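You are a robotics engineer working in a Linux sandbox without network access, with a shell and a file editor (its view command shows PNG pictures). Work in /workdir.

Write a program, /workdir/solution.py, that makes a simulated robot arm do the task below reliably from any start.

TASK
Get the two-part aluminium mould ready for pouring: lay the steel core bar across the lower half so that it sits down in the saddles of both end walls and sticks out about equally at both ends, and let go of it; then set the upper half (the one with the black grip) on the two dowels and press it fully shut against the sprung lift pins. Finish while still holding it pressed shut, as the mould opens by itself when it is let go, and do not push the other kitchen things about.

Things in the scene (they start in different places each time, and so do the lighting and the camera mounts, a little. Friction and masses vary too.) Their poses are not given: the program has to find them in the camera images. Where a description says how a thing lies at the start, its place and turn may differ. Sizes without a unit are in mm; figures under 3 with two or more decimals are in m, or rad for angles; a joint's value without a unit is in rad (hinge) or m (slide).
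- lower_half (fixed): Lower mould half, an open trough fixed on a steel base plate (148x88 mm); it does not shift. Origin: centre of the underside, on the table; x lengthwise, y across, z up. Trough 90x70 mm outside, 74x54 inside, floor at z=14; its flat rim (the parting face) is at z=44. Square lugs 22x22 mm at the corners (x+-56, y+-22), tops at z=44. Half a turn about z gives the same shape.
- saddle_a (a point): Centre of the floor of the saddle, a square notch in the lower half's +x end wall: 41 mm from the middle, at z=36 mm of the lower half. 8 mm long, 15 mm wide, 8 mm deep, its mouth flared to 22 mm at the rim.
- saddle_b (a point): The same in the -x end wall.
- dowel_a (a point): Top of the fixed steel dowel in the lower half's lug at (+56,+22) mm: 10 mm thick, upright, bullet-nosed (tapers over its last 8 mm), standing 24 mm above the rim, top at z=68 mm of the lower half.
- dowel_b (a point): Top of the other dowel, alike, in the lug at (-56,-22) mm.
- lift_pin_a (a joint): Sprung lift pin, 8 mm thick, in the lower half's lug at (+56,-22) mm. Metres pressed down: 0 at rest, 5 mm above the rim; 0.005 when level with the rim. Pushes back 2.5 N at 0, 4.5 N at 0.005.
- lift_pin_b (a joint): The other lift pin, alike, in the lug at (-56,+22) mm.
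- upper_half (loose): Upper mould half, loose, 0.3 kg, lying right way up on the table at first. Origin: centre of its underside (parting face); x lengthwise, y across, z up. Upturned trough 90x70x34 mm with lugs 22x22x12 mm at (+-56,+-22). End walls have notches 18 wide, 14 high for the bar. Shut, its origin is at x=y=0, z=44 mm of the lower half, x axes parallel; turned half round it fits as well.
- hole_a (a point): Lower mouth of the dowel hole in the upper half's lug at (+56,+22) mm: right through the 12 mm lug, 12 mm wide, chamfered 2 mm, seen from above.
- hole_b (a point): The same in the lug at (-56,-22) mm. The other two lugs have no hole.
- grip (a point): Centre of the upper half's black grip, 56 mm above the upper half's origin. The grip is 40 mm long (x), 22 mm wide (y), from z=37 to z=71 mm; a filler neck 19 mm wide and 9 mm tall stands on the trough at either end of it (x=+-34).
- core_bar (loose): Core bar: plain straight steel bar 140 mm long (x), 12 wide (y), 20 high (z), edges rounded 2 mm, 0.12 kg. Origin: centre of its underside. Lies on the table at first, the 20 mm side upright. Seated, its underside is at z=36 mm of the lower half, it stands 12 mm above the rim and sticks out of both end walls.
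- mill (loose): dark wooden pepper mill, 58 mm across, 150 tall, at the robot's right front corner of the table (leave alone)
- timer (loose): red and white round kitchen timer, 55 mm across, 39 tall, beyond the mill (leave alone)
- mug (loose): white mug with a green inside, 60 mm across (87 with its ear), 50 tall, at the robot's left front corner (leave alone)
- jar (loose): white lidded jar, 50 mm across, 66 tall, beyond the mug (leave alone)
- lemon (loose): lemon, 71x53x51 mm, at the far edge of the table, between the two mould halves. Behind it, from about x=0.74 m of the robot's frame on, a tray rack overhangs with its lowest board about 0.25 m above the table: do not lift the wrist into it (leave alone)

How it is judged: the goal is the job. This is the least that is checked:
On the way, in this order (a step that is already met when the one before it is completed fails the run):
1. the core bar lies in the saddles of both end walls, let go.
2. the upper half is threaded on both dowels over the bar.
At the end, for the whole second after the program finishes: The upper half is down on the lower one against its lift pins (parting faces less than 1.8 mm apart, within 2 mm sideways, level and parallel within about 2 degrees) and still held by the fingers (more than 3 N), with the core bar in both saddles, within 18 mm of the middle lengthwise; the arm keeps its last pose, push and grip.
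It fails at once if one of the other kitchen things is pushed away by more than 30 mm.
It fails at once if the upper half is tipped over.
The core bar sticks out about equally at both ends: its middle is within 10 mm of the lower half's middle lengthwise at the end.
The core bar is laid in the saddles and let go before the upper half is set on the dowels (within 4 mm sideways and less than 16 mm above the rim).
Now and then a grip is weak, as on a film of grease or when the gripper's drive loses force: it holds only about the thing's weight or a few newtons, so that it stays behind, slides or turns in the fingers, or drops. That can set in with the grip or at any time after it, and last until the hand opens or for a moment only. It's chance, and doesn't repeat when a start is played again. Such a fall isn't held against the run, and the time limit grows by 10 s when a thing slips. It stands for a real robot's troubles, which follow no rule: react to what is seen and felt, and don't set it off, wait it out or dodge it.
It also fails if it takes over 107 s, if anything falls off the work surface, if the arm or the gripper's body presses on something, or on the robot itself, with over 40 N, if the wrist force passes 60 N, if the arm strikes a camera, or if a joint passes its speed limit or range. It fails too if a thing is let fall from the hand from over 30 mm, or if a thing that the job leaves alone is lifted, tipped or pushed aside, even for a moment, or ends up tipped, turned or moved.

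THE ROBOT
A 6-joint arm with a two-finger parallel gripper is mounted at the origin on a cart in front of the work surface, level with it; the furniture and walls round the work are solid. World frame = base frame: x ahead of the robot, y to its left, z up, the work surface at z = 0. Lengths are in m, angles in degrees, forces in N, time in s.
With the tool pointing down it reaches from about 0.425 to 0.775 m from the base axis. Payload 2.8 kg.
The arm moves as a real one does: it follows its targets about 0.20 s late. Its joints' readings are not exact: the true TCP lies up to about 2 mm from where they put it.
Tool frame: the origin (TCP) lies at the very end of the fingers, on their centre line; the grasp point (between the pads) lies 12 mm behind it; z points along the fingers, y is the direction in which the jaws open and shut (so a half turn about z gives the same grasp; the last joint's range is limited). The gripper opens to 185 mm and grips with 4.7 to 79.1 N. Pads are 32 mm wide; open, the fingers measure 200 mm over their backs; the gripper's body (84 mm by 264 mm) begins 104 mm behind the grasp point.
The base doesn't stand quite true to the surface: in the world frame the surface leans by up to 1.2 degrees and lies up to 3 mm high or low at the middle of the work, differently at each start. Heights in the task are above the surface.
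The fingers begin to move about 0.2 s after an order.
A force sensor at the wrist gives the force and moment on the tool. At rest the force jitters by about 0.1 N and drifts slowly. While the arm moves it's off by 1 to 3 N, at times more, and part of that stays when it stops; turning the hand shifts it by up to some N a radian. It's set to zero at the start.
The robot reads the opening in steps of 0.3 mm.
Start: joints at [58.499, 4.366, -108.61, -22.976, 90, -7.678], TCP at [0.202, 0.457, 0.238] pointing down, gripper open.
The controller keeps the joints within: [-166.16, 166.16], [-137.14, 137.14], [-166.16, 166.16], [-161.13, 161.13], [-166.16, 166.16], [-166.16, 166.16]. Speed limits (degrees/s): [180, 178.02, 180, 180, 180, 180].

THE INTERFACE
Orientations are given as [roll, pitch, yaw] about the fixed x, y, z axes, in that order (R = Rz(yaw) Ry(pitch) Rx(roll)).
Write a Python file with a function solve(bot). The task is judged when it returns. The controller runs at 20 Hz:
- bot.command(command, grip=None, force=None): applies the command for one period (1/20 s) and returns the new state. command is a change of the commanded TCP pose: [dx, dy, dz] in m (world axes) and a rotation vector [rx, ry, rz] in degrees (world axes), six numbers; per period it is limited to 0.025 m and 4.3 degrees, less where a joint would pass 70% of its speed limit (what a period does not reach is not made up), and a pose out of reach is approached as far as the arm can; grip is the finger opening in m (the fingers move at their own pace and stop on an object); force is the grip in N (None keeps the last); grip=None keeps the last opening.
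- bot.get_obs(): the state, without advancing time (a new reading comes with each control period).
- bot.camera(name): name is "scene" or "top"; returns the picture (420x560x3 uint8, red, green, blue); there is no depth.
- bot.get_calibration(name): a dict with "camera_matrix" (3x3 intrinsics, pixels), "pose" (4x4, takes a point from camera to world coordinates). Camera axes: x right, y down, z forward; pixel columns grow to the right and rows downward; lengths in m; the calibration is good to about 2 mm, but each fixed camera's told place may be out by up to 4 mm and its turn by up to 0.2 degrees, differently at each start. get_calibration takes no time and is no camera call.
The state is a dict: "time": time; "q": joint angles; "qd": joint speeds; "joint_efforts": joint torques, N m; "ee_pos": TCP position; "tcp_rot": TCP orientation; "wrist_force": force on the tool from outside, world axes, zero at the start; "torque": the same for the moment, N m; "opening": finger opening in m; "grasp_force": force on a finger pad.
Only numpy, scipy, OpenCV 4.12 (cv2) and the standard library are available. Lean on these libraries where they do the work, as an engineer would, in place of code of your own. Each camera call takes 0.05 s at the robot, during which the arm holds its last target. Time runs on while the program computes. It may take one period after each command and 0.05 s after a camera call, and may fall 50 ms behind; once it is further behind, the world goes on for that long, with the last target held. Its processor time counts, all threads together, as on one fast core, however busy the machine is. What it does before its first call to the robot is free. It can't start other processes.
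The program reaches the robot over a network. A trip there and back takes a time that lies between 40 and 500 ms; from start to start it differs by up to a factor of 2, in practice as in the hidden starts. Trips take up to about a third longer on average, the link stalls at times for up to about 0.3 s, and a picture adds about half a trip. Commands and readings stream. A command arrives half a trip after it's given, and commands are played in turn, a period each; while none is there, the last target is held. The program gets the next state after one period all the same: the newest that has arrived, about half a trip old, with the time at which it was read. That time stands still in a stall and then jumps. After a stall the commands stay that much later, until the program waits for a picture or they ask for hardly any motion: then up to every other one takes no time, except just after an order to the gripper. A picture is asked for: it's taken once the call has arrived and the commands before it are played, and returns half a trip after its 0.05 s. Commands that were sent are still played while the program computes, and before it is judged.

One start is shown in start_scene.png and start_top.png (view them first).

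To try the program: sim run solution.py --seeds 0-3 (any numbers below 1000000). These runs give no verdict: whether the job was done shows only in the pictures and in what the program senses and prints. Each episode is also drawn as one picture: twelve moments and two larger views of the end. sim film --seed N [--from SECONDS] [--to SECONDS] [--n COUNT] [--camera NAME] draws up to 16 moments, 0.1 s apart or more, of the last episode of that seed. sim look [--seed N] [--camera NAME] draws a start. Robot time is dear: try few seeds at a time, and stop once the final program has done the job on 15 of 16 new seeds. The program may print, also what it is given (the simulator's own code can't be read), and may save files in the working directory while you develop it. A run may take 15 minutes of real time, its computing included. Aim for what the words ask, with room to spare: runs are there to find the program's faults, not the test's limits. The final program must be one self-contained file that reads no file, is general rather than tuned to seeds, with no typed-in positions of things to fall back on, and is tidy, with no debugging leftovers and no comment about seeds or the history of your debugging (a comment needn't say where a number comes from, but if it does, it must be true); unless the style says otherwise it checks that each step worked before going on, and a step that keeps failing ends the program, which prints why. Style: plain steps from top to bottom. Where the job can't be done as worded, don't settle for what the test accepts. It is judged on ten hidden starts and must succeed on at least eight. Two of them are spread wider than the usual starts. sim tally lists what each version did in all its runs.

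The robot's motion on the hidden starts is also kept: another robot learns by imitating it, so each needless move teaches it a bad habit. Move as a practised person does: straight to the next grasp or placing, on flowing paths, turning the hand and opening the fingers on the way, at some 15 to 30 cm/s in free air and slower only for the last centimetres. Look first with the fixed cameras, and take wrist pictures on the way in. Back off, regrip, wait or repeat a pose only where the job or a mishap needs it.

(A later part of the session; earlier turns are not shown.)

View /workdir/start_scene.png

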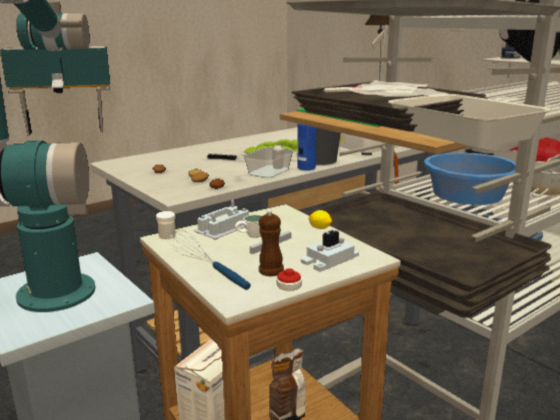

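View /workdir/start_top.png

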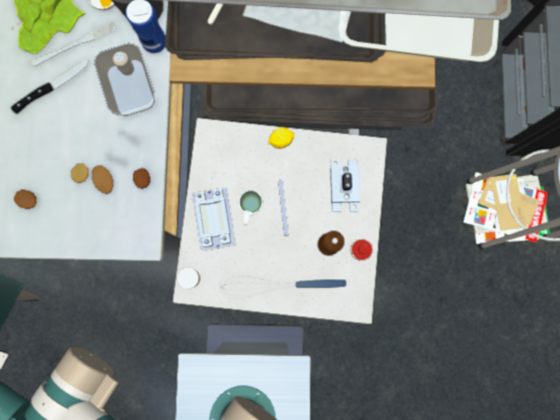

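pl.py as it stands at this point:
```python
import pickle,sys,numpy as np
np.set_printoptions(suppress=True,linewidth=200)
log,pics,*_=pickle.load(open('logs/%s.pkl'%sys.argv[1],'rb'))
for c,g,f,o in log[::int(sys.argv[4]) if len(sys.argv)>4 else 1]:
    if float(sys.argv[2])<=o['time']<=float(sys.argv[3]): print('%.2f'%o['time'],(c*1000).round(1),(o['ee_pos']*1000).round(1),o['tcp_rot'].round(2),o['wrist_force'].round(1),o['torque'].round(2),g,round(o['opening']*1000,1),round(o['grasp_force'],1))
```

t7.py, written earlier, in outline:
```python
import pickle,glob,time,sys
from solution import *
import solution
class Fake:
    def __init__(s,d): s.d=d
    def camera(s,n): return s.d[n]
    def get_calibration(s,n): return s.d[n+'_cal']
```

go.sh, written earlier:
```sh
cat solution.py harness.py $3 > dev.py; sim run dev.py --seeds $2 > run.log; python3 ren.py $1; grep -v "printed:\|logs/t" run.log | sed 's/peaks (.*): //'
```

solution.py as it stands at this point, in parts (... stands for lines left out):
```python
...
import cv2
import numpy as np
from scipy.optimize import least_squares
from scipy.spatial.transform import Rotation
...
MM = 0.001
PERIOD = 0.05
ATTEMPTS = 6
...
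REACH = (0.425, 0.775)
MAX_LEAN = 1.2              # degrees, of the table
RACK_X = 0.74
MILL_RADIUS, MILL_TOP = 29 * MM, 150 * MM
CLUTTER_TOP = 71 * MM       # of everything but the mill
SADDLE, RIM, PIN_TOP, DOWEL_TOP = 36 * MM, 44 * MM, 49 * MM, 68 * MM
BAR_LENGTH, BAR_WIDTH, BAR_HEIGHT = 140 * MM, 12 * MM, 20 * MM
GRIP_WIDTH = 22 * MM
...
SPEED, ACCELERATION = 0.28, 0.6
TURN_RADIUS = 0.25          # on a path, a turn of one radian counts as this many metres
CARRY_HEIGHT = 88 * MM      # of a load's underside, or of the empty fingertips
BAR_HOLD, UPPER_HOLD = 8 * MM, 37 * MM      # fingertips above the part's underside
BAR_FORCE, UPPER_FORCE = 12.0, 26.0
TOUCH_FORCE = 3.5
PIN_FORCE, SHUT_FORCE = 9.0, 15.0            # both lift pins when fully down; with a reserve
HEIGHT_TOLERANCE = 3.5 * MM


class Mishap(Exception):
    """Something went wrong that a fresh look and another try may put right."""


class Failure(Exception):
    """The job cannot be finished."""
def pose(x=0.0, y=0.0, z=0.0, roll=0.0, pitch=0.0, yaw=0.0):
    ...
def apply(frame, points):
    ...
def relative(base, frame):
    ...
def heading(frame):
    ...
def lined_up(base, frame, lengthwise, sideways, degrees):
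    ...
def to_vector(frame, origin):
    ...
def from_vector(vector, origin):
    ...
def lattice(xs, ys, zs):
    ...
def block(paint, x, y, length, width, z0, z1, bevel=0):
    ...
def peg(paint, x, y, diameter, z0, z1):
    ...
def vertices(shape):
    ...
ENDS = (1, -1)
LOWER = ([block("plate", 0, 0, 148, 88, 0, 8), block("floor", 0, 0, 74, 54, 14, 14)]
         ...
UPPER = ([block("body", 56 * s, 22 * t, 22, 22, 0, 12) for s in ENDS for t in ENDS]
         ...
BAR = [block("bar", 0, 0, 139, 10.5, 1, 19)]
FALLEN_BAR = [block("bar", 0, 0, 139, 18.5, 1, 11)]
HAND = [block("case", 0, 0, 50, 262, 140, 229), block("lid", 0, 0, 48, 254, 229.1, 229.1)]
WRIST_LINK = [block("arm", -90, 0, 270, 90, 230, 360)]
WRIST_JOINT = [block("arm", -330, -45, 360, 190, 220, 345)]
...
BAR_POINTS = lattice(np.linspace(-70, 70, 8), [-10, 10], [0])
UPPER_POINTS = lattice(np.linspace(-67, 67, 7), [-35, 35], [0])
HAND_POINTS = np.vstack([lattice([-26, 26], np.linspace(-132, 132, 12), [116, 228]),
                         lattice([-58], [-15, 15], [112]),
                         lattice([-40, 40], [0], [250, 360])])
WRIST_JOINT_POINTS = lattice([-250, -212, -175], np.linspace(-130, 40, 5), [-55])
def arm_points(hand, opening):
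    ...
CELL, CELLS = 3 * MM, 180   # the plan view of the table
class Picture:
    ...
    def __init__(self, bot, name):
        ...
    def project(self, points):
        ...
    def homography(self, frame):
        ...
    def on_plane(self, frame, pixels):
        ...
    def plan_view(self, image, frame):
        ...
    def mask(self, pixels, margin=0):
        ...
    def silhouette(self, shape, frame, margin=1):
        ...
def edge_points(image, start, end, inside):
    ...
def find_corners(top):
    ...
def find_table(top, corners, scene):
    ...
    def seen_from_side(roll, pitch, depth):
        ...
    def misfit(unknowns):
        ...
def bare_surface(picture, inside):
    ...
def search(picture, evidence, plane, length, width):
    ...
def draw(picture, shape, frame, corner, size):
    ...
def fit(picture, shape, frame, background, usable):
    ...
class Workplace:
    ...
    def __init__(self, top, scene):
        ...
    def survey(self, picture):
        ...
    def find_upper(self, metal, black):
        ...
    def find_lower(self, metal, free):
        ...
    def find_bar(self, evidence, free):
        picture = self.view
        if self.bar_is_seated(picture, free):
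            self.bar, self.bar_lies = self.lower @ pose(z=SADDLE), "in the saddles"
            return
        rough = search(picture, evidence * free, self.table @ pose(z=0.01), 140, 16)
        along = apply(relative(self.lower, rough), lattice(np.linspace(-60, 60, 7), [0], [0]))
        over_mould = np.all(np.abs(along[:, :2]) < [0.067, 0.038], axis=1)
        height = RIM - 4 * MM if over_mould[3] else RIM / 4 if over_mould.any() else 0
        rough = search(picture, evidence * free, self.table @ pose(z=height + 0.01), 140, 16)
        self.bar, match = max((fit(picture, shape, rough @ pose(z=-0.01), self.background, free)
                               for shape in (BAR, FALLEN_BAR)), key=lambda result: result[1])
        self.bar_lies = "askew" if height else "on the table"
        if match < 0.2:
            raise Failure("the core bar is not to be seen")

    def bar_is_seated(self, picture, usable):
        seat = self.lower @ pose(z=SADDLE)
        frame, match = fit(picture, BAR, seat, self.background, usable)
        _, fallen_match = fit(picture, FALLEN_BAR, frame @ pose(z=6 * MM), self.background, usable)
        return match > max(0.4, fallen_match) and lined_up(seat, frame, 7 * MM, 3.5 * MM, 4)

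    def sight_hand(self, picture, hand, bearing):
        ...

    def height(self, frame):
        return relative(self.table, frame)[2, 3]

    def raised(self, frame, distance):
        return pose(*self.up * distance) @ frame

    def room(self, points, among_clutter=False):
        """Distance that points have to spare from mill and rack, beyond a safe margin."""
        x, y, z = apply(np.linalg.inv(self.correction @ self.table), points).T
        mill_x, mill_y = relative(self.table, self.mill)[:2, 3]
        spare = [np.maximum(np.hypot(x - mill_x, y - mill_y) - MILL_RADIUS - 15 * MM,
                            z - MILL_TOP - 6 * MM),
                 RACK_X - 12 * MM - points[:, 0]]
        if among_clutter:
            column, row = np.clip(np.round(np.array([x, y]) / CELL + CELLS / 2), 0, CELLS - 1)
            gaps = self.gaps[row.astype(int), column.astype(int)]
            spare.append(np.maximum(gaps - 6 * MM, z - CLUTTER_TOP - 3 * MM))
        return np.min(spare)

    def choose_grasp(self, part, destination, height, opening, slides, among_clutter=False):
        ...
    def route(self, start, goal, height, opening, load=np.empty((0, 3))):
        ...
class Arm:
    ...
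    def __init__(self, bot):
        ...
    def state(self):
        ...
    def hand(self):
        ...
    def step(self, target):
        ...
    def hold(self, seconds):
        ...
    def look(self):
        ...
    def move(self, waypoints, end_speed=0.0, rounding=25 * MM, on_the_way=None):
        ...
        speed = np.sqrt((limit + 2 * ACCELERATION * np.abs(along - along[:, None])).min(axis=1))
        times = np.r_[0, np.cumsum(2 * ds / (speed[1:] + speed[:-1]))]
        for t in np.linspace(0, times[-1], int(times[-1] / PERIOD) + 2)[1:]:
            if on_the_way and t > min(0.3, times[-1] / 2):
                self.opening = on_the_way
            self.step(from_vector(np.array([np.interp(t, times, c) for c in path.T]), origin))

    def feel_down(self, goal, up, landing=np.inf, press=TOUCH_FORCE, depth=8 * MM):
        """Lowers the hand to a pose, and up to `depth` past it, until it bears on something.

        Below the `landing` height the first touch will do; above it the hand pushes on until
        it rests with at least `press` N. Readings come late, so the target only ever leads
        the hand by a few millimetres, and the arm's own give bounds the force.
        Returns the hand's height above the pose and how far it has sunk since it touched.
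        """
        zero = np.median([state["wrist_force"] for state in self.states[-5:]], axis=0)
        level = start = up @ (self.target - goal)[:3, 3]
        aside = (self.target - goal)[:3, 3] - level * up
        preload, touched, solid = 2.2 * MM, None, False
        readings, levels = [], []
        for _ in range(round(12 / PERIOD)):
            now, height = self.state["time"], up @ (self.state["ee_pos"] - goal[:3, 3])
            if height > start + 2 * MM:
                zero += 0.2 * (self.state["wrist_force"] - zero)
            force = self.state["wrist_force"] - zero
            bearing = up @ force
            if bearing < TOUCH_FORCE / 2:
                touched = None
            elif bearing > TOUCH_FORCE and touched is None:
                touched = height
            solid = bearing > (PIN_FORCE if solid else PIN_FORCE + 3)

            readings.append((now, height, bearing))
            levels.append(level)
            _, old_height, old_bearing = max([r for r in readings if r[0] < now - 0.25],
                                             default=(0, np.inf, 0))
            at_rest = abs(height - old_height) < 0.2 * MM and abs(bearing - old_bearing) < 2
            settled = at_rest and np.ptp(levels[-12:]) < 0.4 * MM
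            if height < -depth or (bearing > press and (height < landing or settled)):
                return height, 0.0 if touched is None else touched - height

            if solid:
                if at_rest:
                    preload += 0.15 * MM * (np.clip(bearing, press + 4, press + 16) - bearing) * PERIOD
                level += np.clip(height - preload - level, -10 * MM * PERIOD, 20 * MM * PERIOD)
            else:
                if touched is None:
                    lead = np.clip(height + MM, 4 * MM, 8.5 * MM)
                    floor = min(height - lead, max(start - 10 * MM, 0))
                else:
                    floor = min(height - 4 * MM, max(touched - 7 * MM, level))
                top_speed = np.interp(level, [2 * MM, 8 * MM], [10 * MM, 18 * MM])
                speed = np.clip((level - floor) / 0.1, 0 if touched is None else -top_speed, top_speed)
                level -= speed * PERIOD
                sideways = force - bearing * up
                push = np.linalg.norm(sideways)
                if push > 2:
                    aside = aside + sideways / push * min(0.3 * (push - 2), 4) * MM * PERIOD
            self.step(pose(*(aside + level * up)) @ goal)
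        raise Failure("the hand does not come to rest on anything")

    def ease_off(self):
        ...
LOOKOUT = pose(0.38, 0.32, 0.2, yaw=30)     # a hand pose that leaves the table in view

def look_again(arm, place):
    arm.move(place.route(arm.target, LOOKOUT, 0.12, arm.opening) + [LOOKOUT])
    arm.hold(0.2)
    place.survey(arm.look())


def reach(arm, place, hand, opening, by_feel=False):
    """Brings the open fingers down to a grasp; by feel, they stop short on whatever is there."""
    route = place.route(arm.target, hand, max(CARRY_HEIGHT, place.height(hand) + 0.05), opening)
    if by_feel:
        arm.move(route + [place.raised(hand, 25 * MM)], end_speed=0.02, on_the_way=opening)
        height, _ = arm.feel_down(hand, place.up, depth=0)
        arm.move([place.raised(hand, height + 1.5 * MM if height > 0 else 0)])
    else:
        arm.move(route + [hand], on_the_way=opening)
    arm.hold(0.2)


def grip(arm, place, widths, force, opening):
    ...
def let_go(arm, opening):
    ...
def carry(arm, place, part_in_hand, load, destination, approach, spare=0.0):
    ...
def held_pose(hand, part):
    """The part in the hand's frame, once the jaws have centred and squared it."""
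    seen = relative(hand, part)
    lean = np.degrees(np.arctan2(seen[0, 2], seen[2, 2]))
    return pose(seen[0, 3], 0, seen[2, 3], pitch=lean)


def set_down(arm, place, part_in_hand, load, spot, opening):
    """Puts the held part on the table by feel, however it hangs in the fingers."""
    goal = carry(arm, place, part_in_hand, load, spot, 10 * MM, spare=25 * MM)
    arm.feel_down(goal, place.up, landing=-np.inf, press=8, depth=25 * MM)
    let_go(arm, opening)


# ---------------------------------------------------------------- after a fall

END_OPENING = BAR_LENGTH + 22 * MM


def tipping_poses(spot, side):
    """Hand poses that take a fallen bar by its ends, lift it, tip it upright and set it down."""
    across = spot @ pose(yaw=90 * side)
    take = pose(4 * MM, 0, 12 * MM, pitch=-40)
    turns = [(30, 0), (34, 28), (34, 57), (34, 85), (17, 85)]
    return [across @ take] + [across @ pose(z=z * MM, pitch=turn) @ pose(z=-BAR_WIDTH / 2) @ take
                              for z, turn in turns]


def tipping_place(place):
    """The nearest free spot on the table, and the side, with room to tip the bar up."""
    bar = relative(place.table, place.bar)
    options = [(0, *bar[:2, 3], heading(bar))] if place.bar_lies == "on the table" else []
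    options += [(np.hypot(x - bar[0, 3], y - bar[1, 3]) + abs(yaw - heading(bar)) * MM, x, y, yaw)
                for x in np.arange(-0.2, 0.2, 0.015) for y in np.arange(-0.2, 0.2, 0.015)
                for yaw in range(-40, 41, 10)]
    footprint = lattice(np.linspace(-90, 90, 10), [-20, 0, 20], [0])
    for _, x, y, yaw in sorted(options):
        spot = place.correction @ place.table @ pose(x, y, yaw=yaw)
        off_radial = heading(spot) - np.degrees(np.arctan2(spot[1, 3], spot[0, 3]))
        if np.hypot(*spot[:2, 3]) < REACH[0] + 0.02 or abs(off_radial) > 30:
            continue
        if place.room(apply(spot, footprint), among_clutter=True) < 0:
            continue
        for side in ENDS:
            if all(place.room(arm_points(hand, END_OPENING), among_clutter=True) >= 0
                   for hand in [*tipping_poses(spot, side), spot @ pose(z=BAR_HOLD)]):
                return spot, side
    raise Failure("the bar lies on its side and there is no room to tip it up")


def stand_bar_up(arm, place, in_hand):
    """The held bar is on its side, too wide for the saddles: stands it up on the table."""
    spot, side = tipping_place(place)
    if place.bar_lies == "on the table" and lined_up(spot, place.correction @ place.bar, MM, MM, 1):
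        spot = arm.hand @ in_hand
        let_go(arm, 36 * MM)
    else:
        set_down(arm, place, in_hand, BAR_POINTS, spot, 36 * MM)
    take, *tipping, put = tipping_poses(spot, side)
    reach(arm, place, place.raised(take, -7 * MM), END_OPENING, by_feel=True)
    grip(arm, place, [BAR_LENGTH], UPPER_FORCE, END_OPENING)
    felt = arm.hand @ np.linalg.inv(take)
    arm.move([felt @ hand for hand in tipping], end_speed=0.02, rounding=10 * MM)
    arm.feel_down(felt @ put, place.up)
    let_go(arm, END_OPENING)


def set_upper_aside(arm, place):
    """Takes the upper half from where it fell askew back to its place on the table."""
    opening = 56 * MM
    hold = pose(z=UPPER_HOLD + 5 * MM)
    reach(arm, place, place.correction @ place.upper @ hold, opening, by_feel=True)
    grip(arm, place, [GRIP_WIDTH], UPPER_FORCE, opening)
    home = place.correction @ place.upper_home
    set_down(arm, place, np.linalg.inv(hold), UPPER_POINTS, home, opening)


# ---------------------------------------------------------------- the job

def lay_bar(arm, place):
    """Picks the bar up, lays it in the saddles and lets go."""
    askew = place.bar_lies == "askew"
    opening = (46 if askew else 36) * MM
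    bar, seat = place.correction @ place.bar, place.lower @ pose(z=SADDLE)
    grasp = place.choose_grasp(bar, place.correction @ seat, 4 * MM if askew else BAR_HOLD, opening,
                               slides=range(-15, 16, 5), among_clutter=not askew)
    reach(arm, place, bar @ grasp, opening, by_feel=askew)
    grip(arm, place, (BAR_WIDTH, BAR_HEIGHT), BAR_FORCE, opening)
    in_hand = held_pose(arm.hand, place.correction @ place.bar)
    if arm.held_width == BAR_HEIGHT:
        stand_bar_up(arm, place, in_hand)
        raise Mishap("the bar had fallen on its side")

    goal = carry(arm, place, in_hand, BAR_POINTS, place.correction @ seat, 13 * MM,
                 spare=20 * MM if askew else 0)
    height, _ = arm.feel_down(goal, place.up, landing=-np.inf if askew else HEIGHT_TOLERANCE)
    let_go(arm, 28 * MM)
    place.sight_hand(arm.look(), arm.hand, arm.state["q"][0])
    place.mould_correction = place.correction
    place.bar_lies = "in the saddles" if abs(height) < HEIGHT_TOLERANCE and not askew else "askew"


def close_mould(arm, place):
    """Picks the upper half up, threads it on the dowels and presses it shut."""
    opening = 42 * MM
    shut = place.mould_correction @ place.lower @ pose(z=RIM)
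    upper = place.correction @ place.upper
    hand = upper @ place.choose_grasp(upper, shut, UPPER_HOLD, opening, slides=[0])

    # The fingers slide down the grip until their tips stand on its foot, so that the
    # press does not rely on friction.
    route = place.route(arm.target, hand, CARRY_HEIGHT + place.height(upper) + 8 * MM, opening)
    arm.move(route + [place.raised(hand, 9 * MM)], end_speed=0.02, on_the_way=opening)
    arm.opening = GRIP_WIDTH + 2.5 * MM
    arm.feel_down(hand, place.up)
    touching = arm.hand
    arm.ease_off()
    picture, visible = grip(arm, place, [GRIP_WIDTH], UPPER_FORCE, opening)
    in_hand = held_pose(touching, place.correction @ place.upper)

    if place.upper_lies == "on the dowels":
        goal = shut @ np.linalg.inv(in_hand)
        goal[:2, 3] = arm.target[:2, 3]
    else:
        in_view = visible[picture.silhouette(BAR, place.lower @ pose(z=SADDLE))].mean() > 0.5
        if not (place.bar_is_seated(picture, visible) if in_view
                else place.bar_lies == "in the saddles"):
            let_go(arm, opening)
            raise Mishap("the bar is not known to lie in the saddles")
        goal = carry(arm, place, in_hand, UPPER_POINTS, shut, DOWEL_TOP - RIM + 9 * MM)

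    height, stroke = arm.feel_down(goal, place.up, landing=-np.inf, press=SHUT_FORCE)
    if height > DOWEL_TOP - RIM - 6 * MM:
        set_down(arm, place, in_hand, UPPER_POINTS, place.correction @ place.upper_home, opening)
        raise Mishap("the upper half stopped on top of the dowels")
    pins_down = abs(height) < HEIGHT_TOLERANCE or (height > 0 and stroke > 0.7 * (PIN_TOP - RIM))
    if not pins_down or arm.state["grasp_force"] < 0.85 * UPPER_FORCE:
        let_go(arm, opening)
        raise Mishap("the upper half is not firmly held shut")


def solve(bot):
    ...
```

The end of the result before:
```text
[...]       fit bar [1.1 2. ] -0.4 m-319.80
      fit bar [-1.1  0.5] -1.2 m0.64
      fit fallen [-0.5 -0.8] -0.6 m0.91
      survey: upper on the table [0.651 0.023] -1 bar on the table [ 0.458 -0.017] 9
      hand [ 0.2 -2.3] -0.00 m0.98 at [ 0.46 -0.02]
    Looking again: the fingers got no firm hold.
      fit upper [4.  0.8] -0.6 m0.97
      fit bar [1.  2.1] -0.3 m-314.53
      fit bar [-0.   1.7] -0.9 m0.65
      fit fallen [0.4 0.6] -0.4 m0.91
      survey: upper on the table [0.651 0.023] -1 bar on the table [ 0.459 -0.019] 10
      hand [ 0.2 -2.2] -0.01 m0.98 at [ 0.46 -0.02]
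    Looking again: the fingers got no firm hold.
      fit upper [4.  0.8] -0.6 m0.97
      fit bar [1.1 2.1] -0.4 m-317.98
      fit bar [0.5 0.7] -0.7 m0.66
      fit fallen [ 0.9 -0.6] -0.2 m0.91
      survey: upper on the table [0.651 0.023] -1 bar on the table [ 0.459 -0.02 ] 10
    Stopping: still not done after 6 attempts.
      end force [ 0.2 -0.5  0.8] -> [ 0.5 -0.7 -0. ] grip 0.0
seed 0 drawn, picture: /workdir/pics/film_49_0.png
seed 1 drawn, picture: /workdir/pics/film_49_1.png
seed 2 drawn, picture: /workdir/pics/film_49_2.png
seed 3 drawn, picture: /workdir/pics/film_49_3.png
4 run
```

```bash
cd /workdir; python3 pl.py d001 22.6 26 1; sim film --seed 1 --from 20 --to 25.3 --n 8
```

View /workdir/pics/film_49_1.png

```text
22.63 [541.3 -41.6  82.2] [539.6 -38.3  88.3] [-171.66  -30.03   53.87] [-1.1 -1.8 -1.2] [-0.71  0.27  0.  ] 0.162 161.9 0.0
22.68 [541.2 -41.6  77.4] [539.6 -38.2  88.3] [-172.22  -31.43   56.99] [-0.4 -1.8 -1.1] [-0.75  0.27  0.01] 0.162 161.9 0.0
22.73 [541.1 -41.5  70.7] [539.6 -38.2  88.3] [-172.87  -32.8    60.13] [-0.5 -1.9 -1.7] [-0.79  0.27  0.01] 0.162 161.9 0.0
22.78 [540.9 -41.5  62.1] [539.8 -38.2  88.4] [-173.61  -34.08   63.21] [-0.4 -1.  -1.5] [-0.82  0.23 -0.  ] 0.162 161.9 0.0
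22.83 [540.8 -41.5  52.9] [540.  -38.2  88.5] [-174.4   -35.26   66.15] [-0.  -0.9 -1.5] [-0.84  0.22 -0.  ] 0.162 161.9 0.0
22.88 [540.7 -41.5  45.2] [540.3 -38.3  88.6] [-175.24  -36.31   68.91] [ 0.1 -0.9 -1.6] [-0.86  0.2   0.01] 0.162 161.9 0.0
22.93 [540.6 -41.5  38.9] [540.6 -38.4  88.4] [-175.94  -37.07   71.02] [ 0.4 -0.9 -1.1] [-0.87  0.19  0.01] 0.162 161.9 0.0
22.98 [540.5 -41.5  34.2] [541.1 -38.6  87.2] [-176.87  -37.95   73.6 ] [ 0.7 -1.1 -0.5] [-0.87  0.17  0.  ] 0.162 161.9 0.0
23.02 [540.4 -41.4  30.9] [541.4 -38.7  85.4] [-177.46  -38.45   75.13] [ 0.6 -1.  -1.1] [-0.88  0.15  0.  ] 0.162 161.9 0.0
23.07 [540.4 -41.4  29.2] [541.7 -38.9  81.9] [-178.05  -38.91   76.62] [ 0.5 -0.5 -1. ] [-0.88  0.15  0.  ] 0.162 161.9 0.0
23.13 [540.4 -41.4  28.3] [541.2 -38.5  75.3] [-178.29  -39.35   77.67] [ 0.  -0.7 -2.1] [-0.88  0.15  0.  ] 0.162 161.9 0.0
23.18 [540.4 -41.4  27.4] [540.5 -38.2  68.1] [-178.3   -39.6    78.19] [ 0.5 -0.5 -2.1] [-0.95  0.22  0.05] 0.162 161.9 0.0
23.23 [540.4 -41.4  26.5] [541.  -38.5  62.4] [-178.49  -39.71   78.6 ] [ 0.7 -0.9 -2. ] [-0.95  0.16  0.01] 0.162 161.9 0.0
23.28 [540.3 -41.4  25.6] [541.9 -39.   54.9] [-178.73  -39.8    79.01] [ 0.5 -0.6 -1.3] [-0.97  0.12 -0.03] 0.162 161.9 0.0
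23.32 [540.3 -41.4  24.7] [542.  -39.1  49.6] [-178.76  -39.86   79.15] [ 0.1 -0.7 -2. ] [-0.98  0.14 -0.01] 0.162 161.9 0.0
23.38 [540.3 -41.4  23.8] [541.6 -38.9  44. ] [-178.73  -39.91   79.22] [ 0.2 -0.8 -2.2] [-0.96  0.16 -0.01] 0.162 161.9 0.0
23.43 [540.3 -41.4  22.9] [541.3 -38.9  38.8] [-178.75  -39.96   79.29] [ 0.5 -0.2 -2.4] [-0.97  0.17  0.  ] 0.162 161.9 0.0
23.48 [540.3 -41.4  22. ] [541.  -39.2  35.4] [-178.75  -39.99   79.3 ] [ 0.4 -0.9 -2.5] [-0.96  0.16  0.02] 0.162 161.9 0.0
23.53 [540.3 -41.4  21.1] [541.  -39.5  33. ] [-178.78  -40.     79.3 ] [ 0.5 -0.7 -2.3] [-0.97  0.15  0.01] 0.162 161.9 0.0
23.57 [540.3 -41.4  20.2] [541.  -39.9  31.4] [-178.81  -40.     79.31] [ 0.3 -0.7 -1.8] [-0.96  0.16 -0.  ] 0.162 161.9 0.0
23.63 [540.3 -41.4  19.7] [541.  -40.3  29.7] [-178.85  -40.     79.31] [ 0.2 -0.9 -1.9] [-0.95  0.15 -0.  ] 0.162 161.9 0.0
23.68 [540.2 -41.4  19.4] [541.  -40.6  28.4] [-178.88  -40.     79.31] [ 0.5 -0.5 -1.9] [-0.95  0.16  0.  ] 0.162 161.9 0.0
23.73 [540.2 -41.4  19.3] [541.  -40.8  27.2] [-178.88  -40.     79.3 ] [ 0.3 -0.8 -1.9] [-0.94  0.15  0.01] 0.162 161.9 0.0
23.78 [540.2 -41.4  19. ] [540.9 -40.9  26.1] [-178.88  -40.     79.28] [ 0.6 -0.8 -1.6] [-0.94  0.15  0.  ] 0.162 161.9 0.0
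23.83 [540.2 -41.4  18.3] [540.9 -41.   25. ] [-178.87  -40.01   79.27] [ 0.6 -0.9 -1.7] [-0.93  0.16 -0.  ] 0.162 161.9 0.0
23.88 [540.2 -41.4  17.4] [540.8 -41.   24.1] [-178.86  -40.01   79.26] [ 0.5 -0.5 -1.7] [-0.93  0.16 -0.  ] 0.162 161.9 0.0
23.93 [540.2 -41.4  16.5] [540.7 -41.   22.9] [-178.84  -40.02   79.24] [ 0.5 -0.7 -1.9] [-0.94  0.16  0.01] 0.162 161.9 0.0
23.98 [540.2 -41.4  15.6] [540.6 -41.   22. ] [-178.82  -40.02   79.22] [ 0.6 -0.2 -1.7] [-0.95  0.15  0.  ] 0.162 161.9 0.0
24.02 [540.2 -41.4  14.7] [540.5 -41.   21.4] [-178.8   -40.03   79.21] [ 0.5 -0.4 -1.9] [-0.95  0.16  0.02] 0.162 161.9 0.0
24.08 [540.2 -41.4  13.8] [540.5 -41.   20.8] [-178.8   -40.03   79.21] [ 0.4 -0.7 -1.9] [-0.94  0.15  0.  ] 0.162 161.9 0.0
24.13 [540.1 -41.4  13.1] [540.5 -41.   20.4] [-178.81  -40.03   79.22] [ 0.3 -0.7 -1.5] [-0.94  0.15  0.01] 0.162 161.9 0.0
24.17 [540.1 -41.4  12.5] [540.6 -41.1  20.2] [-178.83  -40.02   79.23] [ 0.4 -0.5 -1.5] [-0.92  0.15  0.01] 0.162 161.9 0.0
24.23 [540.1 -41.4  12.1] [540.6 -41.1  19.5] [-178.85  -40.02   79.24] [ 0.4 -0.5 -1.5] [-0.93  0.15 -0.  ] 0.162 161.9 0.0
24.28 [540.1 -41.4  11.5] [540.6 -41.1  18.7] [-178.85  -40.02   79.25] [ 0.6 -0.8 -1.5] [-0.94  0.16 -0.01] 0.162 161.9 0.0
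24.33 [540.1 -41.4  10.9] [540.6 -41.1  17.8] [-178.84  -40.02   79.24] [ 0.6 -1.  -1.6] [-0.94  0.16  0.  ] 0.162 161.9 0.0
24.38 [540.1 -41.4  10.1] [540.5 -41.   16.9] [-178.83  -40.03   79.23] [ 0.4 -0.6 -1.9] [-0.94  0.16  0.01] 0.162 161.9 0.0
24.42 [540.1 -41.4   9.3] [540.5 -41.   16.3] [-178.82  -40.03   79.23] [ 0.5 -0.7 -1.8] [-0.93  0.16  0.02] 0.162 161.9 0.0
24.48 [540.1 -41.4   8.6] [540.4 -41.   15.2] [-178.8   -40.03   79.22] [ 0.8 -0.6 -1.8] [-0.94  0.16 -0.  ] 0.162 161.9 0.0
24.53 [540.1 -41.4   8. ] [540.3 -40.9  14.4] [-178.79  -40.04   79.21] [ 0.6 -0.6 -2. ] [-0.94  0.16  0.  ] 0.162 161.9 0.0
24.58 [540.1 -41.4   7.4] [540.3 -41.   13.7] [-178.79  -40.04   79.21] [ 0.6 -0.6 -1.9] [-0.93  0.16  0.01] 0.162 161.9 0.0
24.63 [540.  -41.4   6.8] [540.3 -41.   13.2] [-178.79  -40.03   79.21] [ 0.5 -0.6 -1.9] [-0.94  0.15 -0.  ] 0.162 161.9 0.0
24.68 [540.  -41.4   6.2] [540.4 -41.   12.6] [-178.81  -40.03   79.23] [ 0.6 -0.5 -1.6] [-0.93  0.16 -0.  ] 0.162 161.9 0.0
24.73 [540.  -41.4   5.7] [540.4 -41.   12.1] [-178.82  -40.03   79.23] [ 0.7 -0.5 -1.6] [-0.94  0.16 -0.  ] 0.162 161.9 0.0
24.78 [540.  -41.4   5.2] [540.4 -41.   11.3] [-178.83  -40.03   79.23] [ 0.6 -0.4 -1.9] [-0.94  0.16 -0.01] 0.162 161.9 0.0
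24.82 [540.  -41.4   4.7] [540.4 -41.   10.7] [-178.82  -40.03   79.23] [ 0.5 -0.6 -1.8] [-0.93  0.16  0.  ] 0.162 161.9 0.0
24.88 [540.  -41.4   4.2] [540.3 -41.    9.9] [-178.81  -40.03   79.22] [ 0.6 -0.8 -1.7] [-0.94  0.16  0.01] 0.162 161.9 0.0
24.93 [540.  -41.4   3.7] [540.5 -41.    9.4] [-178.86  -40.05   79.26] [-1.1 -0.8  1.4] [-0.55  0.15  0.21] 0.162 161.9 1.6
24.98 [540.  -41.4   3.5] [540.7 -40.9   9. ] [-178.91  -40.08   79.28] [-5.5 -1.1  7.7] [0.35 0.76 0.86] 0.162 161.9 4.8
25.02 [540.  -41.4   4. ] [540.8 -41.    8.8] [-178.94  -40.1    79.28] [-9.  -1.5 13. ] [1.04 1.35 1.41] 0.162 161.9 7.3
25.08 [540.  -41.4   5.7] [540.9 -41.    8.6] [-178.99  -40.13   79.29] [-15.2  -1.7  22.6] [2.38 2.53 2.49] 0.162 161.9 12.0
25.13 [540.1 -41.4   8.3] [541.  -41.    8.4] [-179.02  -40.16   79.28] [-20.2  -2.   29.8] [3.42 3.42 3.33] 0.162 161.9 15.5
25.18 [540.1 -41.4  10. ] [541.1 -41.    8.3] [-179.05  -40.18   79.28] [-25.   -2.6  37.2] [4.48 4.38 4.2 ] 0.162 161.9 19.2
picture: /workdir/pics/part_1_1.png
```

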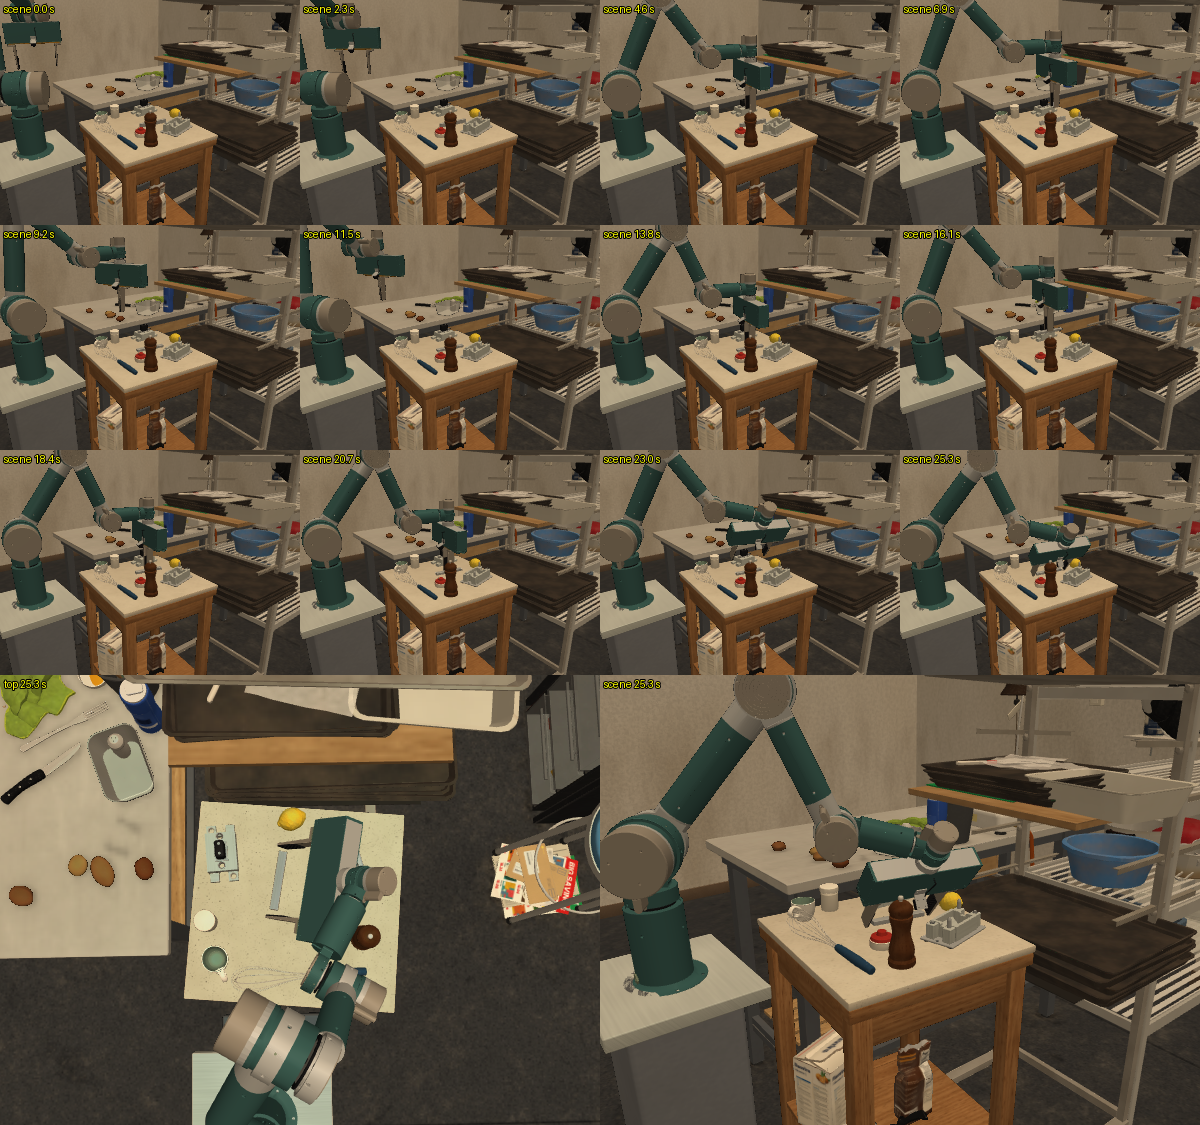

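```bash
cd /workdir; cat > t9.py <<'E'
from t7 import *
import collections
def poses(spot,side,a,b):
    across=spot@pose(yaw=90*side); take=pose(-4*MM*np.sign(a),0,16*MM*abs(np.sin(np.radians(a)))+1.5*MM,pitch=a)
    return [across@take,across@pose(z=.017,pitch=b-a)@pose(z=-.006)@take]
for f in sorted(glob.glob('data/s*.pkl')):
    b=Fake(pickle.load(open(f,'rb')));P=Workplace(Picture(b,'top'),Picture(b,'scene'))
    footprint = lattice(np.linspace(-90, 90, 10), [-20, 0, 20], [0]);C=collections.Counter()
    for x in np.arange(-.06,.13,.015):
      for y in np.arange(-.2,.2,.015):
        for yaw in range(-40,41,10):
          spot=P.table@pose(x,y,yaw=yaw)
          if np.hypot(*spot[:2,3])<.435 or abs(heading(spot)-np.degrees(np.arctan2(spot[1,3],spot[0,3])))>30 or P.room(apply(spot,footprint),True)<0: continue
          C['free']+=1
          for k,(a,b_) in enumerate(((-40,45),(45,-40),(-30,45),(45,-30),(-35,42),(42,-35))):
            if any(all(P.room(arm_points(h,END_OPENING),True)>=0 for h in poses(spot,s,a,b_)) for s in ENDS): C[(a,b_)]+=1
    here=[(a,b_) for a,b_ in((-40,45),(45,-40),(-30,45),(45,-30)) if any(all(P.room(arm_points(h,END_OPENING),True)>=0 for h in poses(P.bar,s,a,b_)) for s in ENDS)]
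    print(f[6:9],dict(C),here)
print([h[2,3] for h in poses(pose(),1,-40,45)])
E
OMP_NUM_THREADS=1 python3 t9.py
```

```text
000 {'free': 218, (-40, 45): 19, (-30, 45): 63, (45, -30): 54, (-35, 42): 23, (42, -35): 18, (45, -40): 9} [(-30, 45), (45, -30)]
001 {'free': 454, (-30, 45): 286, (-35, 42): 190, (42, -35): 192, (-40, 45): 169, (45, -40): 117, (45, -30): 231} []
002 {'free': 384, (-30, 45): 228, (-35, 42): 149, (-40, 45): 133, (45, -30): 177, (42, -35): 141, (45, -40): 114} [(45, -40), (-30, 45), (45, -30)]
003 {'free': 489, (-30, 45): 294, (45, -30): 229, (-35, 42): 239, (42, -35): 226, (-40, 45): 219, (45, -40): 186} [(-40, 45), (45, -40), (-30, 45), (45, -30)]
004 {'free': 520, (-40, 45): 163, (-30, 45): 275, (45, -30): 204, (-35, 42): 192, (42, -35): 193, (45, -40): 130} []
005 {'free': 524, (-40, 45): 194, (-30, 45): 295, (45, -30): 224, (-35, 42): 215, (42, -35): 216, (45, -40): 161} []
006 {'free': 177, (45, -40): 2, (-30, 45): 13, (45, -30): 8, (-35, 42): 1} [(45, -40), (-30, 45), (45, -30)]
007 {'free': 291, (-30, 45): 23, (-40, 45): 3, (45, -40): 4, (45, -30): 16, (-35, 42): 6, (42, -35): 6} []
008 {'free': 422, (-40, 45): 11, (-30, 45): 44, (45, -30): 17, (-35, 42): 16, (42, -35): 13, (45, -40): 4} []
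009 {'free': 206, (-30, 45): 60, (45, -30): 56, (42, -35): 35, (-40, 45): 32, (-35, 42): 33, (45, -40): 19} [(-30, 45)]
010 {'free': 250, (-30, 45): 44, (45, -30): 19, (42, -35): 12, (-40, 45): 11, (-35, 42): 18, (45, -40): 5} []
011 {'free': 461, (-40, 45): 138, (45, -40): 120, (-30, 45): 243, (45, -30): 204, (-35, 42): 156, (42, -35): 143} [(-40, 45), (45, -40), (-30, 45), (45, -30)]
012 {'free': 278, (-30, 45): 46, (45, -30): 23, (42, -35): 15, (-40, 45): 11, (-35, 42): 14, (45, -40): 9} []
013 {'free': 423, (-30, 45): 256, (45, -30): 205, (-35, 42): 177, (42, -35): 178, (-40, 45): 164, (45, -40): 144} []
014 {'free': 91, (45, -40): 7, (-30, 45): 14, (45, -30): 9, (42, -35): 9, (-40, 45): 5, (-35, 42): 4} []
015 {'free': 155, (-30, 45): 48, (45, -30): 28, (-35, 42): 26, (-40, 45): 25, (42, -35): 26, (45, -40): 14} []
016 {'free': 322, (-30, 45): 142, (45, -30): 92, (42, -35): 55, (-40, 45): 49, (-35, 42): 56, (45, -40): 30} [(-30, 45), (45, -30)]
017 {'free': 498, (-40, 45): 137, (-30, 45): 251, (45, -30): 203, (-35, 42): 171, (42, -35): 145, (45, -40): 98} [(-40, 45), (45, -40), (-30, 45), (45, -30)]
018 {'free': 348, (-40, 45): 83, (45, -40): 69, (-30, 45): 173, (45, -30): 140, (-35, 42): 88, (42, -35): 83} [(45, -40), (-30, 45), (45, -30)]
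019 {'free': 328, (-30, 45): 175, (-40, 45): 59, (45, -40): 44, (45, -30): 127, (-35, 42): 74, (42, -35): 64} [(-40, 45), (-30, 45), (45, -30)]
020 {'free': 542, (-30, 45): 367, (-35, 42): 274, (-40, 45): 246, (45, -30): 292, (42, -35): 267, (45, -40): 238} []
021 {'free': 378, (-30, 45): 194, (-40, 45): 61, (45, -30): 138, (-35, 42): 75, (42, -35): 64, (45, -40): 27} [(-40, 45), (-30, 45), (45, -30)]
022 {'free': 206, (-40, 45): 50, (45, -40): 41, (-30, 45): 92, (45, -30): 61, (-35, 42): 53, (42, -35): 51} []
023 {'free': 410, (-30, 45): 38, (-40, 45): 12, (45, -30): 30, (-35, 42): 12, (45, -40): 14, (42, -35): 16} []
024 {'free': 322, (-30, 45): 103, (-35, 42): 25, (45, -30): 60, (-40, 45): 20, (42, -35): 13, (45, -40): 7} [(45, -30)]
025 {'free': 173, (-30, 45): 50, (-40, 45): 16, (45, -40): 13, (45, -30): 37, (-35, 42): 21, (42, -35): 18} []
026 {'free': 451, (-30, 45): 176, (-35, 42): 51, (45, -30): 117, (42, -35): 41, (-40, 45): 39, (45, -40): 29} []
027 {'free': 311, (-30, 45): 17, (45, -30): 7, (42, -35): 9, (-35, 42): 9, (-40, 45): 6, (45, -40): 4} []
[np.float64(0.011784601754984627), np.float64(0.01351938247008811)]
```

```bash
cd /workdir; python3 - <<'E'
exec(open('ed.py').read())
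between("        self.bar, match = max((fit(","    def bar_is_seated",'''        self.fit_bar(picture, rough @ pose(z=-0.01), free)
        if height:
            self.bar_lies = "askew"

    def fit_bar(self, picture, rough, usable):
        (upright, match), (fallen, fallen_match) = (
            fit(picture, shape, rough, self.background, usable) for shape in (BAR, FALLEN_BAR))
        if fallen_match > match + 0.06:
            self.bar, self.bar_lies = fallen, "on its side"
        else:
            self.bar, self.bar_lies = upright, "upright"
        if max(match, fallen_match) < 0.2:
            self.bar_lies = "out of sight"

''')
rep("def feel_down(self, goal, up, landing=np.inf, press=TOUCH_FORCE, depth=8 * MM):","def feel_down(self, goal, up, landing=np.inf, press=TOUCH_FORCE, depth=8 * MM, lead=8.5 * MM):")
rep("the target only ever leads\n        the hand by a few millimetres, and the arm's own give bounds the force.","the target never runs far\n        (`lead`) ahead of the hand, and the arm's own give bounds the force.")
between("                if touched is None:\n                    lead =","                top_speed =",'''                if touched is None:
                    floor = height - min(lead, max(height + MM, 4 * MM))
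                    floor = min(floor, max(start - lead, 0))
                else:
                    floor = min(height - min(lead, 4 * MM), max(touched - 7 * MM, level))
''')
between("def reach(","def grip(",'''def reach(arm, place, hand, opening, above=0.0):
    """Takes the open fingers to a hand pose, or to `above` it and still sinking slowly."""
    route = place.route(arm.target, hand, max(CARRY_HEIGHT, place.height(hand) + 0.055), opening)
    arm.move(route + [place.raised(hand, above)], end_speed=0.02 if above else 0, on_the_way=opening)


def reach_by_feel(arm, place, hand, opening, doubt):
    """Lowers the fingertips on whatever is within `doubt` of a pose, and frees them of it."""
    reach(arm, place, hand, opening, above=doubt)
    height, _ = arm.feel_down(hand, place.up, depth=6 * MM, lead=GENTLE_LEAD)
    arm.move([place.raised(hand, height + MM)])


''')
rep("HEIGHT_TOLERANCE = 3.5 * MM\n","HEIGHT_TOLERANCE = 3.5 * MM\nGENTLE_LEAD = 3.2 * MM      # for stiff contacts, such as the fingertips on the table\n")
rep("    arm.feel_down(goal, place.up, landing=-np.inf, press=8, depth=25 * MM)\n","    arm.feel_down(goal, place.up, landing=HEIGHT_TOLERANCE, press=6, depth=spare + 8 * MM, lead=5 * MM)\n")
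rep('''def set_down(arm, place, part_in_hand, load, spot, opening):
    """Puts the held part on the table by feel, however it hangs in the fingers."""
    goal = carry(arm, place, part_in_hand, load, spot, 10 * MM, spare=25 * MM)''','''def set_down(arm, place, part_in_hand, load, spot, opening, spare):
    """Puts the held part on the table by feel; it may hang `spare` off where it is thought."""
    goal = carry(arm, place, part_in_hand, load, spot, 8 * MM, spare)''')
between("def tipping_poses","def set_upper_aside",'''def tipping_poses(spot, side):
    """Hand poses that take a fallen bar by its ends, lift it, tip it and set it down.

    Three quarters of a right angle carry it past the point from which it drops upright.
    """
    across = spot @ pose(yaw=90 * side)
    take = pose(MM, 0, 9 * MM, pitch=-30)
    turns = [(24, 0), (26, 25), (26, 50), (26, 75), (17, 75)]
    return [across @ take] + [across @ pose(z=z * MM, pitch=turn) @ pose(z=-BAR_WIDTH / 2) @ take
                              for z, turn in turns]


def tipping_side(place, spot):
    """From which side there is room to tip up a bar that lies at this spot, if any."""
    off_radial = heading(spot) - np.degrees(np.arctan2(spot[1, 3], spot[0, 3]))
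    if np.hypot(*spot[:2, 3]) < REACH[0] + 0.01 or abs(off_radial) > 30:
        return None
    if place.room(apply(spot, lattice(np.linspace(-90, 90, 10), [-18, 0, 18], [0])), True) < 0:
        return None
    for side in ENDS:
        if all(place.room(arm_points(hand, END_OPENING), True) >= 0
               for hand in tipping_poses(spot, side)):
            return side
    return None


def tipping_spot(place):
    """The nearest spot on the table with room to set the bar down and tip it up."""
    bar = relative(place.table, place.bar)
    steps = np.arange(-0.2, 0.2, 0.012)
    options = sorted((np.hypot(x - bar[0, 3], y - bar[1, 3]) + abs(yaw - heading(bar)) * MM, x, y, yaw)
                     for x in steps for y in steps if place.gap(x, y) > 24 * MM
                     for yaw in range(-40, 41, 8))
    for _, x, y, yaw in options:
        spot = place.correction @ place.table @ pose(x, y, yaw=yaw)
        if tipping_side(place, spot) and place.room(arm_points(spot, 40 * MM), True) >= 0:
            return spot
    return None


def tip_bar_up(arm, place, spot):
    """On its side the bar is too wide for the saddles: takes it by the ends and stands it up."""
    take, *tipping, put = tipping_poses(spot, tipping_side(place, spot))
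    reach_by_feel(arm, place, take, END_OPENING, doubt=7 * MM)
    grip(arm, place, [BAR_LENGTH], UPPER_FORCE, END_OPENING)
    felt = pose(*(arm.hand - take)[:3, 3])
    arm.move([felt @ hand for hand in [*tipping, put]], end_speed=0.01, rounding=10 * MM)
    arm.feel_down(felt @ place.raised(put, -5 * MM), place.up, lead=GENTLE_LEAD)
    let_go(arm, END_OPENING)
    picture = arm.look()
    spot = np.linalg.inv(place.correction) @ spot
    between_fingers = picture.silhouette([block("", 0, 0, 130, 60, 0, 0)], spot)
    place.fit_bar(picture, spot, between_fingers)
    if place.bar_lies != "upright":
        raise Mishap("the bar did not stay upright")
    offset = relative(spot, place.bar)
    place.bar = spot @ pose(y=offset[1, 3], yaw=heading(offset))


''')
rep('''    hold = pose(z=UPPER_HOLD + 5 * MM)
    reach(arm, place, place.correction @ place.upper @ hold, opening, by_feel=True)''','''    hold = pose(z=UPPER_HOLD + 5 * MM)
    reach_by_feel(arm, place, place.correction @ place.upper @ hold, opening, doubt=25 * MM)''')
rep("UPPER_POINTS, home, opening)","UPPER_POINTS, home, opening, spare=25 * MM)")
rep('''        set_down(arm, place, in_hand, UPPER_POINTS, place.correction @ place.upper_home, opening)
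''','''        home = place.correction @ place.upper_home
        set_down(arm, place, in_hand, UPPER_POINTS, home, opening, spare=15 * MM)
''')
between("def lay_bar","    height, _ = arm.feel_down(goal, place.up, landing=-np.inf if askew",'''def pick_bar(arm, place):
    """Grips the bar from its sides. Returns its pose in the hand."""
    upright = place.bar_lies == "upright"
    opening = (36 if upright else 44) * MM
    bar, seat = place.correction @ place.bar, place.correction @ place.lower @ pose(z=SADDLE)
    hand = bar @ place.choose_grasp(bar, seat, BAR_HOLD if upright else 0, opening,
                                    range(-15, 16, 5), among_clutter=place.bar_lies != "askew")
    if upright:
        reach(arm, place, hand, opening)
        arm.hold(0.2)
    else:
        doubt = 20 * MM if place.bar_lies == "askew" else 7 * MM
        reach_by_feel(arm, place, hand, opening, doubt)
    grip(arm, place, [BAR_WIDTH, BAR_HEIGHT], BAR_FORCE, opening)
    return held_pose(arm.hand, place.correction @ place.bar)


def lay_bar(arm, place):
    """Picks the bar up, lays it in the saddles and lets go."""
    if place.bar_lies == "out of sight":
        raise Failure("the core bar is not to be seen")
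    if place.bar_lies == "on its side" and tipping_side(place, place.correction @ place.bar):
        tip_bar_up(arm, place, place.correction @ place.bar)
    in_hand = pick_bar(arm, place)
    while arm.held_width == BAR_HEIGHT:
        spot = tipping_spot(place)
        if spot is None:
            let_go(arm, 44 * MM)
            raise Failure("the bar lies on its side and there is no room to tip it up")
        set_down(arm, place, in_hand, BAR_POINTS, spot, 36 * MM, 20 * MM * (place.bar_lies == "askew"))
        tip_bar_up(arm, place, spot)
        in_hand = pick_bar(arm, place)

    askew = place.bar_lies == "askew"
    seat = place.correction @ place.lower @ pose(z=SADDLE)
    goal = carry(arm, place, in_hand, BAR_POINTS, seat, 13 * MM, spare=20 * MM * askew)
''')
rep("    while arm.held_width == BAR_HEIGHT:","    if arm.held_width == BAR_HEIGHT:")
rep('''        in_hand = pick_bar(arm, place)

    askew''','''        in_hand = pick_bar(arm, place)
        if arm.held_width == BAR_HEIGHT:
            let_go(arm, 44 * MM)
            raise Mishap("the bar is still on its side")

    askew''')
between("    route = place.route(arm.target, hand, CARRY_HEIGHT + place.height(upper)","    arm.opening = GRIP_WIDTH","    reach(arm, place, hand, opening, above=9 * MM)\n")
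rep('''            column, row = np.clip(np.round(np.array([x, y]) / CELL + CELLS / 2), 0, CELLS - 1)
            gaps = self.gaps[row.astype(int), column.astype(int)]
            spare.append(np.maximum(gaps - 6 * MM, z - CLUTTER_TOP - 3 * MM))''','''            spare.append(np.maximum(self.gap(x, y) - 6 * MM, z - CLUTTER_TOP - 3 * MM))''')
rep('''    def room(self''','''    def gap(self, x, y):
        """Distance from a point of the table to its edge or to any thing but the bar."""
        column, row = np.clip(np.round(np.array([x, y]) / CELL + CELLS / 2), 0, CELLS - 1)
        return self.gaps[row.astype(int), column.astype(int)]

    def room(self''')
save()
E
sh go.sh d 0,1,3 i1.py
```

```text
seed 0: ran (47.95 s, 1.11 s of it while the program computed)
  {'wrist_N': 57.6, 'joint_speed': 0.41}
      survey: upper on the table [ 0.587 -0.191] 9 bar upright [ 0.539 -0.097] 5
      hand [3. 1.] -0.16 m0.99 at [ 0.54 -0.1 ]
    Looking again: the part slipped out of the fingers.
      fit upper [ 2.5 -2.1] -1.1 m0.98
      fit bar [-0.8 -4.9] 0.2 m-7.16
      fit bar [-2.6  0.3] 1.0 m0.53
      fit fallen [-2.3 -0.4] 1.4 m0.67
      survey: upper on the table [ 0.587 -0.191] 9 bar on its side [ 0.534 -0.055] 6
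      feel t=12.8..14.1 h=3.1 stroke=0.0 Fend [-8.5  3.1 12.5] maxlat 9.0 off [ 0.1 -0.2] grip 6.5
      hand [3.1 1.3] -0.14 m0.99 at [ 0.53 -0.06]
      feel t=16.6..18.1 h=0.1 stroke=0.0 Fend [-8.8  2.5 12.4] maxlat 9.2 off [0.1 0.2] grip 19.0
      feel t=21.2..22.6 h=2.0 stroke=0.0 Fend [-2.8  0.4  2.9] maxlat 2.9 off [1.  0.2] grip 1.7
      hand [ 3.  -0.7] 0.53 m0.97 at [ 0.55 -0.06]
      feel t=25.6..27.7 h=-1.0 stroke=0.0 Fend [-4.2  2.3  3. ] maxlat 4.8 off [1. 1.] grip 30.3
      fit bar [1.9 1.9] -0.3 m0.73
      fit fallen [1.9 2.3] -0.7 m0.53
      hand [3. 1.] -0.21 m0.99 at [ 0.55 -0.06]
      feel t=34.0..35.7 h=-0.2 stroke=0.0 Fend [-1.4 -0.6  3.1] maxlat 1.5 off [0.4 0.1] grip 12.0
      hand [3.5 1.2] -0.19 m0.99 at [0.56 0.06]
      feel t=38.4..39.3 h=3.3 stroke=0.0 Fend [-2.   1.9  4.5] maxlat 2.7 off [0.4 0. ] grip 2.2
      hand [3.  0.9] -0.17 m0.99 at [ 0.59 -0.19]
      fit bar [5.1 1. ] -0.1 m0.91
      fit fallen [0.3 3.4] 0.0 m0.63
      feel t=42.2..45.7 h=1.8 stroke=4.3 Fend [-21.6  -2.4  34.4] maxlat 21.8 off [1.2 0.3] grip 26.0
    The mould is held shut over the core bar.
      end force [-17.1  -6.5  31.8] -> [-16.9  -6.6  31.7] grip 26.0
seed 1: ran (41.93 s, 1.05 s of it while the program computed)
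  {'wrist_N': 26.23, 'joint_speed': 0.37}
      survey: upper on the table [0.607 0.091] 4 bar upright [ 0.537 -0.075] -10
      hand [-2.5  5.1] -0.10 m0.99 at [ 0.54 -0.08]
    Looking again: the part slipped out of the fingers.
      fit upper [2.8 0.1] -1.2 m0.98
      fit bar [2.9 5.6] -1.8 m-358.28
      fit bar [-1.9  3. ] -0.8 m0.76
      fit fallen [-1.   1.3] -1.0 m0.96
      survey: upper on the table [0.607 0.091] 4 bar on its side [ 0.532 -0.055] -11
      feel t=13.5..15.9 h=-1.1 stroke=0.0 Fend [-3.2  0.6  4. ] maxlat 3.2 off [-0.1 -0.4] grip 2.2
      hand [-3.   7.3] -1.32 m0.96 at [ 0.53 -0.06]
      feel t=18.8..20.5 h=-0.6 stroke=0.0 Fend [-2.2  2.   4.9] maxlat 3.0 off [ 0.8 -0.6] grip 28.4
      fit bar [1.7 2.7] 0.2 m0.95
      fit fallen [2.2 1.5] 0.2 m0.87
      hand [-2.5  5.1] -0.09 m0.99 at [ 0.54 -0.06]
      feel t=26.9..28.7 h=0.3 stroke=0.0 Fend [0.4 0.4 3.6] maxlat 1.8 off [0.8 0. ] grip 12.0
      hand [-2.1  5.1] -0.08 m0.99 at [ 0.59 -0.2 ]
      feel t=31.5..32.9 h=-0.1 stroke=0.0 Fend [-1.3 -0.9  3. ] maxlat 1.6 off [0.6 0.4] grip 1.7
      hand [-2.8  4.7] -0.19 m0.99 at [0.61 0.09]
      fit bar [ 3.4 -0.1] -0.1 m0.95
      fit fallen [-0.1  2.9] 0.4 m0.62
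      feel t=35.9..39.7 h=0.6 stroke=4.9 Fend [-12.    1.2  26.7] maxlat 12.2 off [ 1.  -0.7] grip 35.0
    The mould is held shut over the core bar.
      end force [-15.3   0.4  23.4] -> [-15.4   0.4  23.4] grip 35.0
seed 3: ran (42.3 s, 0.88 s of it while the program computed)
  {'wrist_N': 41.1, 'joint_speed': 0.44}
      survey: upper on the table [0.651 0.023] -1 bar upright [ 0.46  -0.016] 12
      hand [ 0.1 -2.2] 0.00 m0.99 at [ 0.46 -0.02]
    Looking again: the part slipped out of the fingers.
      fit upper [4.  0.8] -0.6 m0.97
      fit bar [1.1 2.1] -0.4 m-317.21
      fit bar [0.4 0.5] -1.8 m0.62
      fit fallen [ 0.6 -0.9] -1.2 m0.90
      survey: upper on the table [0.651 0.023] -1 bar on its side [ 0.456 -0.014] 9
      feel t=13.2..16.0 h=-4.1 stroke=0.0 Fend [-1.8  0.6  3. ] maxlat 2.2 off [-2.1 -0.2] grip 1.6
      hand [-0.1 -0.1] -0.05 m0.97 at [ 0.46 -0.01]
      feel t=18.9..20.2 h=0.8 stroke=0.0 Fend [-1.5  0.5  3.3] maxlat 1.6 off [-0.6 -0.2] grip 27.7
      fit bar [5.3 0.5] 0.3 m0.88
      fit fallen [-1.4 -0.3] 0.2 m0.73
      hand [ 0.1 -2.2] 0.01 m0.98 at [ 0.46 -0.01]
      feel t=27.0..28.8 h=-0.3 stroke=0.0 Fend [-1.1  0.7  3.7] maxlat 1.3 off [ 0.3 -0.3] grip 12.0
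      hand [ 1.3 -1.8] 0.10 m1.00 at [ 0.61 -0.2 ]
      feel t=31.4..33.2 h=-3.1 stroke=0.0 Fend [-1.3 -1.1  3.4] maxlat 1.7 off [0.3 0.1] grip 1.9
      hand [ 0.2 -1.5] 0.06 m1.00 at [0.65 0.03]
      fit bar [ 3.1 -0.8] 0.0 m0.86
      fit fallen [-0.  -3.1] -0.1 m0.62
      feel t=36.0..39.9 h=0.0 stroke=4.8 Fend [-21.5   9.5  37. ] maxlat 23.5 off [ 1.  -0.6] grip 41.8
    The mould is held shut over the core bar.
      end force [-21.1   8.2  34.2] -> [-21.    8.1  34.2] grip 41.8
seed 0 drawn, picture: /workdir/pics/film_52_0.png
seed 1 drawn, picture: /workdir/pics/film_52_1.png
seed 3 drawn, picture: /workdir/pics/film_52_3.png
3 run
```

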